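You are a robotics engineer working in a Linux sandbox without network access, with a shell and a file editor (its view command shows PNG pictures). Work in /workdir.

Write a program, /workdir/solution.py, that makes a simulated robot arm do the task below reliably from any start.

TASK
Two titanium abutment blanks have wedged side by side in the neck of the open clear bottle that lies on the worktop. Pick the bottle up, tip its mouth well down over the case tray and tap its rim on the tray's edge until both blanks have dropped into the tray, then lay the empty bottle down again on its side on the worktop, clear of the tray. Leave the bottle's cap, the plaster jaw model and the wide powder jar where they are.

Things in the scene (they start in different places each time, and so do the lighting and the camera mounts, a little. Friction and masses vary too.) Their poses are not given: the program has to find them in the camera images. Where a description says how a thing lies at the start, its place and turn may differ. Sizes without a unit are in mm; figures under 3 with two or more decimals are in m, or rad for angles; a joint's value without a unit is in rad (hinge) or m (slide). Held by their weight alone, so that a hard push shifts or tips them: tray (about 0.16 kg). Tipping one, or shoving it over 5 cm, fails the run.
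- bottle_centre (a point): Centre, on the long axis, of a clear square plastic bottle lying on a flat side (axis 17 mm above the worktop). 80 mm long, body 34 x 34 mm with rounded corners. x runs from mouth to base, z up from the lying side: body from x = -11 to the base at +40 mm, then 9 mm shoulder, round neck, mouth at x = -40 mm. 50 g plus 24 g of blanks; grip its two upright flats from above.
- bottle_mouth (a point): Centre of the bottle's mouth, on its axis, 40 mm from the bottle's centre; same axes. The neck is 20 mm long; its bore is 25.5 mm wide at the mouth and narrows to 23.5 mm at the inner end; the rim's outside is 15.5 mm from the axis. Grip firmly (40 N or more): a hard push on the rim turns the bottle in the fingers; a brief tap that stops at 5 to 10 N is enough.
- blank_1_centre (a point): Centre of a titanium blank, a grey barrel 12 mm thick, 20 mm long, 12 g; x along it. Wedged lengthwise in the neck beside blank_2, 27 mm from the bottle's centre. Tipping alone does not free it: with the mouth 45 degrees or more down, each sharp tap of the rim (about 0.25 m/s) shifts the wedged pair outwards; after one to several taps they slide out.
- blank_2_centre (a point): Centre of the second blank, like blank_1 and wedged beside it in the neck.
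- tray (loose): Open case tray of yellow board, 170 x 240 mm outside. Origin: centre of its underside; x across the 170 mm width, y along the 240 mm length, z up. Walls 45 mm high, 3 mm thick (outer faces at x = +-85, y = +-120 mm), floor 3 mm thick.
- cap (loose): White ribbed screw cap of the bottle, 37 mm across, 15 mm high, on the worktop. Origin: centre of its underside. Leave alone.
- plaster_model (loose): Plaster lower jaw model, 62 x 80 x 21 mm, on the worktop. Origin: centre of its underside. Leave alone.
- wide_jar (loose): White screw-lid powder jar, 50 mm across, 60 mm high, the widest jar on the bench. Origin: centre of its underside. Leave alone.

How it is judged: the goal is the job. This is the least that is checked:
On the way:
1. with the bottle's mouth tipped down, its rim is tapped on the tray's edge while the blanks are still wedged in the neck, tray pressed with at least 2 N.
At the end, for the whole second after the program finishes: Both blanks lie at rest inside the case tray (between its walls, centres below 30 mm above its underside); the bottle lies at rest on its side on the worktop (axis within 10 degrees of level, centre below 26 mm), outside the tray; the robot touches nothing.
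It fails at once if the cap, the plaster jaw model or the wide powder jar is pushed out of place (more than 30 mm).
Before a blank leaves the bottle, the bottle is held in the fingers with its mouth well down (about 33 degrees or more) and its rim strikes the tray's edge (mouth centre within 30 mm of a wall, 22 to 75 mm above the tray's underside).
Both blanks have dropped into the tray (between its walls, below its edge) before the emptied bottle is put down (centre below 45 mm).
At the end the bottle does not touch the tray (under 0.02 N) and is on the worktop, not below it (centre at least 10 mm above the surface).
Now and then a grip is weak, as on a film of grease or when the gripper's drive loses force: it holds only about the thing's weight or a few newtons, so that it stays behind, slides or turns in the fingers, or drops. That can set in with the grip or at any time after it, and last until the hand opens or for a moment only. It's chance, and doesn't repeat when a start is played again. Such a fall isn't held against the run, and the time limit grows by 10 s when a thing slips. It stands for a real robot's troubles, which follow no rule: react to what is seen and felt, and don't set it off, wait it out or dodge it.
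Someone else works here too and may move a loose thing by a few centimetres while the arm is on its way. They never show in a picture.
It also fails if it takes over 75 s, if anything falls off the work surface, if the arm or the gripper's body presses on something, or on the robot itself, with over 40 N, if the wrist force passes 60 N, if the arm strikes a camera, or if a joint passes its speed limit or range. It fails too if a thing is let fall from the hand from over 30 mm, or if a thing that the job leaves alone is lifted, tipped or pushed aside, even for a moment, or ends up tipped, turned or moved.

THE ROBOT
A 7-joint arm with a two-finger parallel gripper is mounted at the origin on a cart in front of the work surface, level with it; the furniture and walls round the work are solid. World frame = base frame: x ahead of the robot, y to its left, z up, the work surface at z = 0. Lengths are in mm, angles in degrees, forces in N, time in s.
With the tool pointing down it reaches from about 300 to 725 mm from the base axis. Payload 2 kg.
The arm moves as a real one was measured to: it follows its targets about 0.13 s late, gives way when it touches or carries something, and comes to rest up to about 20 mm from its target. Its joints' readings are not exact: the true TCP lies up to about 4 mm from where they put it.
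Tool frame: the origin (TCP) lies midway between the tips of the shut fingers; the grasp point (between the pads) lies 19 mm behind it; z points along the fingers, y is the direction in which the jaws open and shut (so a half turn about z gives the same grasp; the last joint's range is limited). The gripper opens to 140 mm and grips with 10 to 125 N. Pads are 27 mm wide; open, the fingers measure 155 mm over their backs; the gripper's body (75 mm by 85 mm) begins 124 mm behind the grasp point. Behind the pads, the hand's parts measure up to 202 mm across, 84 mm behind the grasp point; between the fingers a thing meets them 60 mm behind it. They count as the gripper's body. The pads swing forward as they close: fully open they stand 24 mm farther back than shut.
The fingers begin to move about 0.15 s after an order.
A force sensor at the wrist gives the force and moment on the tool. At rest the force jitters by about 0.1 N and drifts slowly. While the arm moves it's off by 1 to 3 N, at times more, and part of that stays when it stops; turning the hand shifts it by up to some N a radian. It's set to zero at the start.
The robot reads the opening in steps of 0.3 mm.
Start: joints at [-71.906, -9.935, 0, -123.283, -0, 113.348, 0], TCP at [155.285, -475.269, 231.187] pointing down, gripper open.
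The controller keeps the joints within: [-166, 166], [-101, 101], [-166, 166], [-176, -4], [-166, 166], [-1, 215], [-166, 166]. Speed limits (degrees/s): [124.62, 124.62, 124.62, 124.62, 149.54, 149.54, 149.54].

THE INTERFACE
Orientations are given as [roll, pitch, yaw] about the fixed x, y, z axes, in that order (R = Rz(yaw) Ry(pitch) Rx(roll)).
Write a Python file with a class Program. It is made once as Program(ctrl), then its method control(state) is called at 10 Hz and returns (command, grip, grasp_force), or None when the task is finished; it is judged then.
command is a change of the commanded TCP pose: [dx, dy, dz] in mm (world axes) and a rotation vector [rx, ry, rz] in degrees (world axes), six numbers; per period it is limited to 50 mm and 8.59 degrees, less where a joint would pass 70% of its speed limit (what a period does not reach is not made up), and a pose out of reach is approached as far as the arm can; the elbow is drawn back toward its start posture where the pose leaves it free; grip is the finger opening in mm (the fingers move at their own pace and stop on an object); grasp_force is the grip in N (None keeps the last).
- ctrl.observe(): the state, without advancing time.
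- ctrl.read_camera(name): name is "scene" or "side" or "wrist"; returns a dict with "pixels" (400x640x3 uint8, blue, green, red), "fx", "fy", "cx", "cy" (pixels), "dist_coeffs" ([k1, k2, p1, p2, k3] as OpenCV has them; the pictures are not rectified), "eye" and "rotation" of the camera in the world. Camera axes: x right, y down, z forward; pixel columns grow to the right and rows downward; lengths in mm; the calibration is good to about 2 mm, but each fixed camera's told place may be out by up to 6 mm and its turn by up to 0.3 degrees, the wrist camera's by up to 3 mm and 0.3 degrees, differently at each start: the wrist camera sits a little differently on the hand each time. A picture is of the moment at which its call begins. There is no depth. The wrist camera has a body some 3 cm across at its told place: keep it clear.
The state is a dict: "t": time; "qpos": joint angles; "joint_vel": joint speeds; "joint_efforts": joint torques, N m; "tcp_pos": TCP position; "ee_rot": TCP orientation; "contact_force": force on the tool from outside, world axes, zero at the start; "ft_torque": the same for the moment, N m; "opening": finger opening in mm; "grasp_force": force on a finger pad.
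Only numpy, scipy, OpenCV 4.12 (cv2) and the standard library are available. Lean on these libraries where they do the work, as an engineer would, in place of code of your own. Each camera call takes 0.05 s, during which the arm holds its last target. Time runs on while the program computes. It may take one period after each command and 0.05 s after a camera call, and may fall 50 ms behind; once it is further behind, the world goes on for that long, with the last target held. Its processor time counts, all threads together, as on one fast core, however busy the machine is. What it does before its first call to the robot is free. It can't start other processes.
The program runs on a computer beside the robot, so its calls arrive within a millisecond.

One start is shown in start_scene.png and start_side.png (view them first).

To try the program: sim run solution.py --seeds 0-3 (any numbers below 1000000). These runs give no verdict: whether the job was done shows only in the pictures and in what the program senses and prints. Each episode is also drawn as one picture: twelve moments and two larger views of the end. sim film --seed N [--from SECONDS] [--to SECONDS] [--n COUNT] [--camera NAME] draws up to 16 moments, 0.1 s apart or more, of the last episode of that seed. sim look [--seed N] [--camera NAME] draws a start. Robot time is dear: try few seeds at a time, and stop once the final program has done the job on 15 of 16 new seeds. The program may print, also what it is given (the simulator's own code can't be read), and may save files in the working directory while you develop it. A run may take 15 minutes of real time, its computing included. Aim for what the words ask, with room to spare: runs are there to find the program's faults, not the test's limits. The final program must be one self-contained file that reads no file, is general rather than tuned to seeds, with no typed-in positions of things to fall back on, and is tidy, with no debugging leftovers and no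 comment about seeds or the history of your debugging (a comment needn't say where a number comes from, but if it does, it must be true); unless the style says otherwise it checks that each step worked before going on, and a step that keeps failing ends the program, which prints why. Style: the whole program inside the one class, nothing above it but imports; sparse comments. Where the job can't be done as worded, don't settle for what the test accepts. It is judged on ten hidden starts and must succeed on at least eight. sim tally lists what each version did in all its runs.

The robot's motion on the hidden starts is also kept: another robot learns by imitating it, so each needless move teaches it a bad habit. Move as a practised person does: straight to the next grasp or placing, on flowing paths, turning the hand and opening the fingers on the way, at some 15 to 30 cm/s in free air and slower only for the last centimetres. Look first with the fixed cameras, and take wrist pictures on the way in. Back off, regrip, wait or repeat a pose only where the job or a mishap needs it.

View /workdir/start_scene.png

View /workdir/start_side.png

```bash
cd /workdir; ls -la; sim --help; sim run --help; sim look --help; sim film --help; nproc; python3 -c "import cv2,scipy,numpy;print(cv2.__version__,scipy.__version__,numpy.__version__)"; pip list 2>/dev/null
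```

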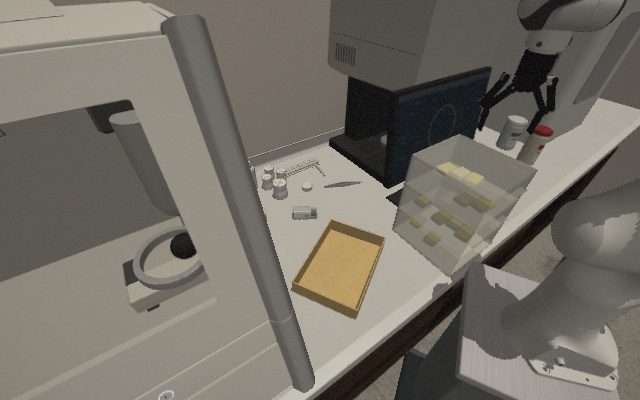

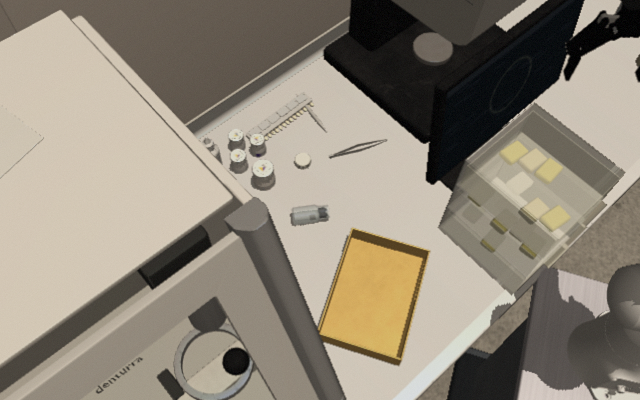

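```text
total 776
drwxr-xr-x  3 agent agent   4096 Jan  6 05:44 .
drwxr-xr-x 23 root  root    4096 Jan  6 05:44 ..
drwxr-xr-x  2 agent agent   4096 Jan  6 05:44 pics
-rw-r--r--  1 agent agent 390208 Jan  1  1970 start_scene.png
-rw-r--r--  1 agent agent 387660 Jan  1  1970 start_side.png
usage: sim [-h] {run,look,film,tally} ...

positional arguments:
  {run,look,film,tally}

options:
  -h, --help            show this help message and exit
usage: sim run [-h] [--seeds SEEDS] [--film] program

positional arguments:
  program

options:
  -h, --help     show this help message and exit
  --seeds SEEDS
  --film
usage: sim look [-h] [--seed SEED] [--camera CAMERA]

options:
  -h, --help       show this help message and exit
  --seed SEED
  --camera CAMERA
usage: sim film [-h] [--seed SEED] [--from START] [--to STOP] [--n N]
                [--camera CAMERA]

options:
  -h, --help       show this help message and exit
  --seed SEED
  --from START
  --to STOP
  --n N
  --camera CAMERA
4
4.12.0 1.16.1 2.3.5
```

```bash
cd /workdir; for s in 0 1 2 3; do sim look --seed $s; done; sim look --seed 0 --camera wrist; ls -la pics; sim tally
```

```text
picture: /workdir/pics/look_1.png
picture: /workdir/pics/look_2.png
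picture: /workdir/pics/look_3.png
picture: /workdir/pics/look_4.png
picture: /workdir/pics/look_5.png
total 1896
drwxr-xr-x 2 agent agent   4096 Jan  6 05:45 .
drwxr-xr-x 3 agent agent   4096 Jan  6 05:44 ..
-rw-r--r-- 1 agent agent 380379 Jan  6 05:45 look_1.png
-rw-r--r-- 1 agent agent 390000 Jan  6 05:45 look_2.png
-rw-r--r-- 1 agent agent 388772 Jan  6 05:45 look_3.png
-rw-r--r-- 1 agent agent 392589 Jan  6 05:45 look_4.png
-rw-r--r-- 1 agent agent 376061 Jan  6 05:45 look_5.png
no runs yet
```

View /workdir/pics/look_1.png

View /workdir/pics/look_5.png

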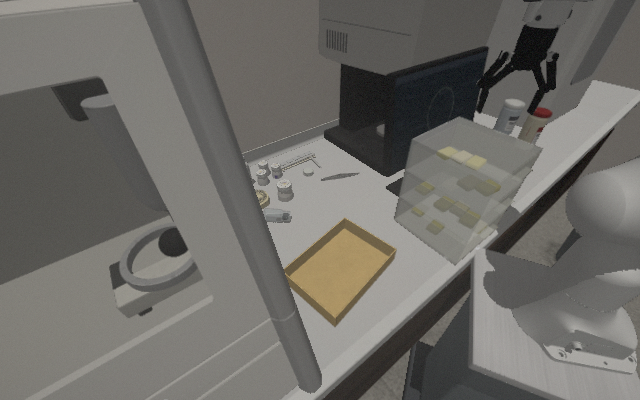

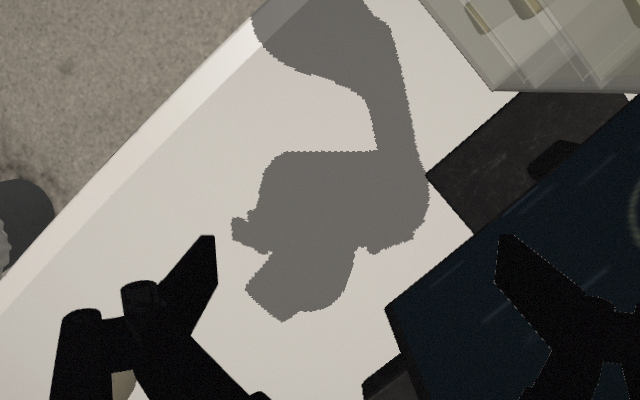

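```bash
cd /workdir; mkdir -p d; cat > probe.py <<'E'
import numpy as np, pickle, os, time
class Program:
    def __init__(s, ctrl):
        s.c=ctrl
    def control(s, st):
        d={n:s.c.read_camera(n) for n in ("scene","side","wrist")}
        d['st']=st
        k=len([f for f in os.listdir('/workdir/d') if f.startswith('p')])
        pickle.dump(d,open('/workdir/d/p%d_%d.pkl'%(k,os.getpid()),'wb'))
        print(k,st)
        for n in ("scene","side","wrist"): print(n,{a:b for a,b in d[n].items() if a!='pixels'})
        return None
E
time sim run probe.py --seeds 0-7 | cut -c1-900 | head -70; ls d
```

```text
seed 0: ran (1.45 s)
  peaks (forces smoothed over 0.04 s; joint_speed as a share of its limit): {'wrist_N': 0.04, 'joint_speed': 0.0}
  printed:
    3 {'t': 0.0, 'qpos': array([-7.19077513e+01, -9.88683373e+00,  4.25558066e-03, -1.23290470e+02,
           -1.32881300e-05,  1.13343792e+02,  2.91808339e-03]), 'joint_vel': array([-0.06225879, -0.03721042, -0.0721095 , -0.01051559,  0.02586732,
            0.09505599,  0.00186926]), 'joint_efforts': array([-2.22415129e-02, -2.55139749e+01, -1.49208892e-01,  2.40020517e+01,
            6.38966041e-01,  2.59548648e+00, -5.45757408e-02]), 'tcp_pos': array([ 155.25390092, -475.10425403,  230.70029424]), 'ee_rot': array([ 1.79999254e+02,  5.98446493e-02, -7.19064725e+01]), 'contact_force': array([0., 0., 0.]), 'ft_torque': array([-0.00392296, -0.00253751, -0.00590075]), 'grasp_force': 0.0, 'opening': 139.97500000000002}
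    scene {'fx': 270.63518853447766, 'fy': 270.63518853447766, 'cx': 319.4076538356355, 'cy': 198.46705432807047, 'dist_coeffs': array([-0.02081644,  0.        ,  0.        ,  0.        ,  0.        ]), 'eye': array([342.95019834, 435.47131522, 599.95206597]), 'rotation': array([-131.78827611,    1.0579242 , -156.85943016])}
    side {'fx': 614.0115772871003, 'fy': 614.0115772871003, 'cx': 318.1208036201037, 'cy': 200.34846727261797, 'dist_coeffs': array([-0.02252236,  0.        ,  0.        ,  0.        ,  0.        ]), 'eye': array([ 421.53481255,  502.26381032, 1189.32228106]), 'rotation': array([-149.96246125,    0.33118356, -164.12714567])}
    wrist {'fx': 431.5496362861262, 'fy': 431.5496362861262, 'cx': 326.6082305525433, 'cy': 195.39854922041394, 'dist_coeffs': array([-0.0999327,  0.       ,  0.       ,  0.       ,  0.       ]), 'eye': array([ 116.71290252, -404.48880802,  453.57454779]), 'rotation': array([1.66091523e+02, 4.68842535e-03, 1.81504807e+01])}
seed 1: ran (1.45 s)
  peaks (forces smoothed over 0.04 s; joint_speed as a share of its limit): {'wrist_N': 0.04, 'joint_speed': 0.0}
  printed:
    2 {'t': 0.0, 'qpos': array([-7.19058801e+01, -9.88511883e+00,  1.64597425e-03, -1.23292333e+02,
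            5.15313356e-04,  1.13348741e+02, -7.80553408e-04]), 'joint_vel': array([-0.05273424, -0.01302147,  0.05215679,  0.0458312 ,  0.03404326,
            0.04561613,  0.02052959]), 'joint_efforts': array([-1.94978141e-02, -2.54935592e+01, -1.39394309e-01,  2.40263543e+01,
            6.57152110e-01,  2.60332754e+00, -5.48953962e-02]), 'tcp_pos': array([ 155.25552541, -475.11776652,  230.67753415]), 'ee_rot': array([-1.79999809e+02,  5.84726484e-02, -7.19036825e+01]), 'contact_force': array([0., 0., 0.]), 'ft_torque': array([ 0.00582292, -0.01332257,  0.00394162]), 'grasp_force': 0.0, 'opening': 139.97500000000002}
    scene {'fx': 270.63518853447766, 'fy': 270.63518853447766, 'cx': 319.4076538356355, 'cy': 198.46705432807047, 'dist_coeffs': array([-0.02081644,  0.        ,  0.        ,  0.        ,  0.        ]), 'eye': array([359.12130141, 453.85615285, 602.62120956]), 'rotation': array([-132.17882872,    0.23459256, -153.33196767])}
    side {'fx': 614.0115772871003, 'fy': 614.0115772871003, 'cx': 318.1208036201037, 'cy': 200.34846727261797, 'dist_coeffs': array([-0.02252236,  0.        ,  0.        ,  0.        ,  0.        ]), 'eye': array([ 439.11711699,  507.25541312, 1212.52484488]), 'rotation': array([-150.366053  ,    0.18300262, -165.73184686])}
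    wrist {'fx': 431.5496362861262, 'fy': 431.5496362861262, 'cx': 326.6082305525433, 'cy': 195.39854922041394, 'dist_coeffs': array([-0.0999327,  0.       ,  0.       ,  0.       ,  0.       ]), 'eye': array([ 116.70978223, -404.48949373,  453.57542038]), 'rotation': array([1.66091523e+02, 4.68842535e-03, 1.81504807e+01])}
seed 2: ran (1.45 s)
  peaks (forces smoothed over 0.04 s; joint_speed as a share of its limit): {'wrist_N': 0.04, 'joint_speed': 0.0}
  printed:
    0 {'t': 0.0, 'qpos': array([-7.19033614e+01, -9.88505478e+00,  2.84947824e-03, -1.23290645e+02,
           -1.52054772e-03,  1.13350243e+02,  4.66514144e-04]), 'joint_vel': array([ 0.04347677,  0.01296593,  0.02086598, -0.05799981,  0.02600276,
            0.0123821 ,  0.00039586]), 'joint_efforts': array([-2.26098204e-02, -2.55122985e+01, -1.69907224e-01,  2.40018290e+01,
            6.44559147e-01,  2.59687206e+00, -7.66585749e-02]), 'tcp_pos': array([ 155.28292718, -475.13162543,  230.693203  ]), 'ee_rot': array([ 1.79998115e+02,  5.53473561e-02, -7.19004185e+01]), 'contact_force': array([0., 0., 0.]), 'ft_torque': array([ 0.00146648,  0.00765073, -0.00416687]), 'grasp_force': 0.0, 'opening': 139.97500000000002}
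    scene {'fx': 270.63518853447766, 'fy': 270.63518853447766, 'cx': 319.4076538356355, 'cy': 198.46705432807047, 'dist_coeffs': array([-0.02081644,  0.        ,  0.        ,  0.        ,  0.        ]), 'eye': array([338.28524203, 435.1713455 , 608.54423085]), 'rotation': array([-1.32299361e+02, -8.71356902e-02, -1.54261763e+02])}
    side {'fx': 614.0115772871003, 'fy': 614.0115772871003, 'cx': 318.1208036201037, 'cy': 200.34846727261797, 'dist_coeffs': array([-0.02252236,  0.        ,  0.        ,  0.        ,  0.        ]), 'eye': array([ 444.19618858,  502.20276126, 1207.61191875]), 'rotation': array([-151.13688205,    0.85319682, -164.01434258])}
    wrist {'fx': 431.5496362861262, 'fy': 431.5496362861262, 'cx': 326.6082305525433, 'cy': 195.39854922041394, 'dist_coeffs': array([-0.0999327,  0.       ,  0.       ,  0.       ,  0.       ]), 'eye': array([ 116.71089798, -404.49224002,  453.57824143]), 'rotation': array([1.66091523e+02, 4.68842535e-03, 1.81504807e+01])}
seed 3: ran (1.45 s)
  peaks (forces smoothed over 0.04 s; joint_speed as a share of its limit): {'wrist_N': 0.04, 'joint_speed': 0.0}
  printed:
    1 {'t': 0.0, 'qpos': array([-7.19051763e+01, -9.88539147e+00,  9.80497761e-04, -1.23290857e+02,
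            3.03379996e-03,  1.13347755e+02,  1.05656844e-03]), 'joint_vel': array([ 0.00947808,  0.02582077, -0.03102086, -0.04283473, -0.00555304,
           -0.04345436, -0.00809803]), 'joint_efforts': array([-1.88253826e-03, -2.55035803e+01, -1.59248399e-01,  2.39831843e+01,
            6.44028375e-01,  2.60872186e+00, -5.06345471e-02]), 'tcp_pos': array([ 155.26981852, -475.11884415,  230.69058066]), 'ee_rot': array([-1.79997385e+02,  5.77105906e-02, -7.19064694e+01]), 'contact_force': array([0., 0., 0.]), 'ft_torque': array([-0.0038754 , -0.00538751, -0.00823844]), 'grasp_force': 0.0, 'opening': 139.97500000000002}
    scene {'fx': 270.63518853447766, 'fy': 270.63518853447766, 'cx': 319.4076538356355, 'cy': 198.46705432807047, 'dist_coeffs': array([-0.02081644,  0.        ,  0.        ,  0.        ,  0.        ]), 'eye': array([347.8382235 , 446.84747813, 612.80823573]), 'rotation': array([-132.27740184,   -0.93985523, -153.41226838])}
    side {'fx': 614.0115772871003, 'fy': 614.0115772871003, 'cx': 318.1208036201037, 'cy': 200.34846727261797, 'dist_coeffs': array([-0.02252236,  0.        ,  0.        ,  0.        ,  0.        ]), 'eye': array([ 421.14880045,  499.74603229, 1204.30842553]), 'rotation': array([-151.08622975,   -0.8072032 , -160.21589982])}
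    wrist {'fx': 431.5496362861262, 'fy': 431.5496362861262, 'cx': 326.6082305525433, 'cy': 195.39854922041394, 'dist_coeffs': array([-0.0999327,  0.       ,  0.       ,  0.       ,  0.       ]), 'eye': array([ 116.71236154, -404.48905834,  453.57483558]), 'rotation': array([1.66091523e+02, 4.68842535e-03, 1.81504807e+01])}
seed 4: ran (1.45 s)
  peaks (forces smoothed over 0.04 s; joint_speed as a share of its limit): {'wrist_N': 0.04, 'joint_speed': 0.0}
  printed:
    6 {'t': 0.0, 'qpos': array([-7.19054391e+01, -9.88504005e+00,  2.32107280e-03, -1.23289357e+02,
            9.05652593e-04,  1.13347628e+02, -3.00412190e-03]), 'joint_vel': array([-0.01595733, -0.03915919, -0.0480693 ,  0.00484565,  0.01942757,
           -0.01687103, -0.0082669 ]), 'joint_efforts': array([-1.52832830e-02, -2.55288210e+01, -1.66708967e-01,  2.40055730e+01,
            6.34741009e-01,  2.62374895e+00, -8.16042817e-02]), 'tcp_pos': array([ 155.27110019, -475.12872816,  230.69970137]), 'ee_rot': array([-1.79999564e+02,  5.66890561e-02, -7.19005077e+01]), 'contact_force': array([0., 0., 0.]), 'ft_torque': array([ 0.01530222, -0.0109907 ,  0.01643284]), 'grasp_force': 0.0, 'opening': 139.97500000000002}
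    scene {'fx': 270.63518853447766, 'fy': 270.63518853447766, 'cx': 319.4076538356355, 'cy': 198.46705432807047, 'dist_coeffs': array([-0.02081644,  0.        ,  0.        ,  0.        ,  0.        ]), 'eye': array([354.32637909, 457.65712511, 624.27614792]), 'rotation': array([-132.5036429 ,   -0.37150446, -154.35697914])}
    side {'fx': 614.0115772871003, 'fy': 614.0115772871003, 'cx': 318.1208036201037, 'cy': 200.34846727261797, 'dist_coeffs': array([-0.02252236,  0.        ,  0.        ,  0.        ,  0.        ]), 'eye': array([ 428.13424475,  508.5258107 , 1213.08693396]), 'rotation': array([-149.7477268 ,   -0.81202111, -161.33878471])}
    wrist {'fx': 431.5496362861262, 'fy': 431.5496362861262, 'cx': 326.6082305525433, 'cy': 195.39854922041394, 'dist_coeffs': array([-0.0999327,  0.       ,  0.       ,  0.       ,  0.       ]), 'eye': array([ 116.70805627, -404.48926759,  453.57527446]), 'rotation': array([1.66091523e+02, 4.68842535e-03, 1.81504807e+01])}
seed 5: ran (1.45 s)
  peaks (forces smoothed over 0.04 s; joint_speed as a share of its limit): {'wrist_N': 0.04, 'joint_speed': 0.0}
  printed:
    4 {'t': 0.0, 'qpos': array([-7.19050353e+01, -9.88702420e+00,  1.83451072e-03, -1.23293711e+02,
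            1.26112386e-03,  1.13345277e+02, -3.57087788e-03]), 'joint_vel': array([-0.02907244, -0.06797153,  0.00163929, -0.01153094,  0.0231569 ,
           -0.08597197, -0.04603034]), 'joint_efforts': array([-6.76793538e-03, -2.55337796e+01, -1.47997632e-01,  2.39737870e+01,
            6.31056943e-01,  2.59180185e+00, -4.62443922e-02]), 'tcp_pos': array([ 155.2588385 , -475.08711094,  230.67748415]), 'ee_rot': array([-1.79999154e+02,  6.14101457e-02, -7.19001572e+01]), 'contact_force': array([0., 0., 0.]), 'ft_torque': array([-0.00129321,  0.00346152,  0.00554886]), 'grasp_force': 0.0, 'opening': 139.97500000000002}
    scene {'fx': 270.63518853447766, 'fy': 270.63518853447766, 'cx': 319.4076538356355, 'cy': 198.46705432807047, 'dist_coeffs': array([-0.02081644,  0.        ,  0.        ,  0.        ,  0.        ]), 'eye': array([349.85295113, 463.13109349, 601.21904164]), 'rotation': array([-129.92804003,    0.5290529 , -153.23923335])}
    side {'fx': 614.0115772871003, 'fy': 614.0115772871003, 'cx': 318.1208036201037, 'cy': 200.34846727261797, 'dist_coeffs': array([-0.02252236,  0.        ,  0.        ,  0.        ,  0.        ]), 'eye': array([ 450.07294661,  497.06141814, 1198.40507186]), 'rotation': array([-151.76761286,    0.65358547, -166.01172143])}
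    wrist {'fx': 431.5496362861262, 'fy': 431.5496362861262, 'cx': 326.6082305525433, 'cy': 195.39854922041394, 'dist_coeffs': array([-0.0999327,  0.       ,  0.       ,  0.       ,  0.       ]), 'eye': array([ 116.71304277, -404.49165967,  453.57752555]), 'rotation': array([1.66091523e+02, 4.68842535e-03, 1.81504807e+01])}
seed 6: ran (1.45 s)
  peaks (forces smoothed over 0.04 s; joint_speed as a share of its limit): {'wrist_N': 0.04, 'joint_speed': 0.0}
  printed:
    5 {'t': 0.0, 'qpos': array([-7.19079194e+01, -9.88733155e+00,  1.76692274e-03, -1.23291660e+02,
           -2.14241753e-03,  1.13349920e+02, -3.33251369e-04]), 'joint_vel': array([ 0.00716834, -0.04425811, -0.03895207,  0.0096634 ,  0.00770371,
           -0.02085039, -0.00209868]), 'joint_efforts': array([ 2.03024256e-03, -2.54946171e+01, -1.48337617e-01,  2.40057140e+01,
            6.22035754e-01,  2.60733689e+00, -6.91492571e-02]), 'tcp_pos': array([ 155.23192988, -475.14250927,  230.70419202]), 'ee_rot': array([ 1.79997731e+02,  5.44090262e-02, -7.19049966e+01]), 'contact_force': array([0., 0., 0.]), 'ft_torque': array([0.00673212, 0.00244989, 0.0031224 ]), 'grasp_force': 0.0, 'opening': 139.97500000000002}
    scene {'fx': 270.63518853447766, 'fy': 270.63518853447766, 'cx': 319.4076538356355, 'cy': 198.46705432807047, 'dist_coeffs': array([-0.02081644,  0.        ,  0.        ,  0.        ,  0.        ]), 'eye': array([360.67647275, 463.34398266, 625.30133417]), 'rotation': array([-131.65432291,    1.02186847, -155.64992782])}
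    side {'fx': 614.0115772871003, 'fy': 614.0115772871003, 'cx': 318.1208036201037, 'cy': 200.34846727261797, 'dist_coeffs': array([-0.02252236,  0.        ,  0.        ,  0.        ,  0.        ]), 'eye': array([ 424.38267867,  497.2032929 , 1213.54181668]), 'rotation': array([-1.51743386e+02,  1.25283200e-01, -1.62413508e+02])}
    wrist {'fx': 431.5496362861262, 'fy': 431.5496362861262, 'cx': 326.6082305525433, 'cy': 195.39854922041394, 'dist_coeffs': array([-0.0999327,  0.       ,  0.       ,  0.       ,  0.       ]), 'eye': array([ 116.71034821, -404.48904621,  453.57492374]), 'rotation': array([1.66091523e+02, 4.68842535e-03, 1.81504807e+01])}
p0_949.pkl
p1_950.pkl
p2_952.pkl
p3_948.pkl
p4_983.pkl
p5_986.pkl
p6_980.pkl
p7_989.pkl

real	0m16.397s
user	0m0.051s
sys	0m0.014s
```

```bash
cd /workdir; cat > u.py <<'E'
import numpy as np, cv2, pickle, glob
from scipy.spatial.transform import Rotation as Rot
def R(e): return Rot.from_euler('xyz',e,degrees=True).as_matrix()
def K(c): return np.array([[c['fx'],0,c['cx']],[0,c['fy'],c['cy']],[0,0,1]])
def proj(c,P):
    P=np.asarray(P,float).reshape(-1,3); q=(P-c['eye'])@R(c['rotation'])
    x=q[:,:2]/q[:,2:]; r2=(x**2).sum(1,keepdims=True); x=x*(1+c['dist_coeffs'][0]*r2)
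    return x*[c['fx'],c['fy']]+[c['cx'],c['cy']]
def ray(c,uv):
    x=cv2.undistortPoints(np.asarray(uv,float).reshape(-1,1,2),K(c),c['dist_coeffs']).reshape(-1,2)
    return np.c_[x,np.ones(len(x))]@R(c['rotation']).T
def back(c,uv,z):
    d=ray(c,uv); return c['eye']+d*((z-c['eye'][2])/d[:,2:])
def ortho(c,z,x0,x1,y0,y1,s=1):
    xs=np.arange(x1,x0,-s); ys=np.arange(y1,y0,-s)
    X,Y=np.meshgrid(xs,ys,indexing='ij')
    uv=proj(c,np.c_[X.ravel(),Y.ravel(),np.full(X.size,z)]).reshape(X.shape+(2,)).astype('f4')
    return cv2.remap(c['pixels'],uv[...,0],uv[...,1],cv2.INTER_CUBIC)
def tri(cs,uvs):
    A=0;b=0
    for c,uv in zip(cs,uvs):
        d=ray(c,uv)[0]; d/=np.linalg.norm(d); M=np.eye(3)-np.outer(d,d); A=A+M; b=b+M@c['eye']
    return np.linalg.solve(A,b)
def load(): return [pickle.load(open(f,'rb')) for f in sorted(glob.glob('/workdir/d/p*.pkl'))]
E
python3 -c "
from u import *
D=load()
im=[ortho(d['side'],10,200,850,-200,300) for d in D]
for i in im:
    for x in range(200,850,100): cv2.putText(i,str(x),(0,850-x),0,.4,(0,0,255)); cv2.line(i,(0,850-x),(10,850-x),(0,0,255))
    for y in range(-100,300,100): cv2.putText(i,str(y),(300-y,640),0,.4,(0,0,255)); cv2.line(i,(300-y,640),(300-y,650),(0,0,255))
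cv2.imwrite('a.png',np.vstack([np.hstack(im[:4]),np.hstack(im[4:])]))
d=D[3]
cv2.imwrite('b.png',np.vstack([cv2.resize(d[n]['pixels'],None,fx=2,fy=2,interpolation=cv2.INTER_CUBIC) for n in ('scene','side')]))
"
```

View /workdir/a.png

View /workdir/b.png

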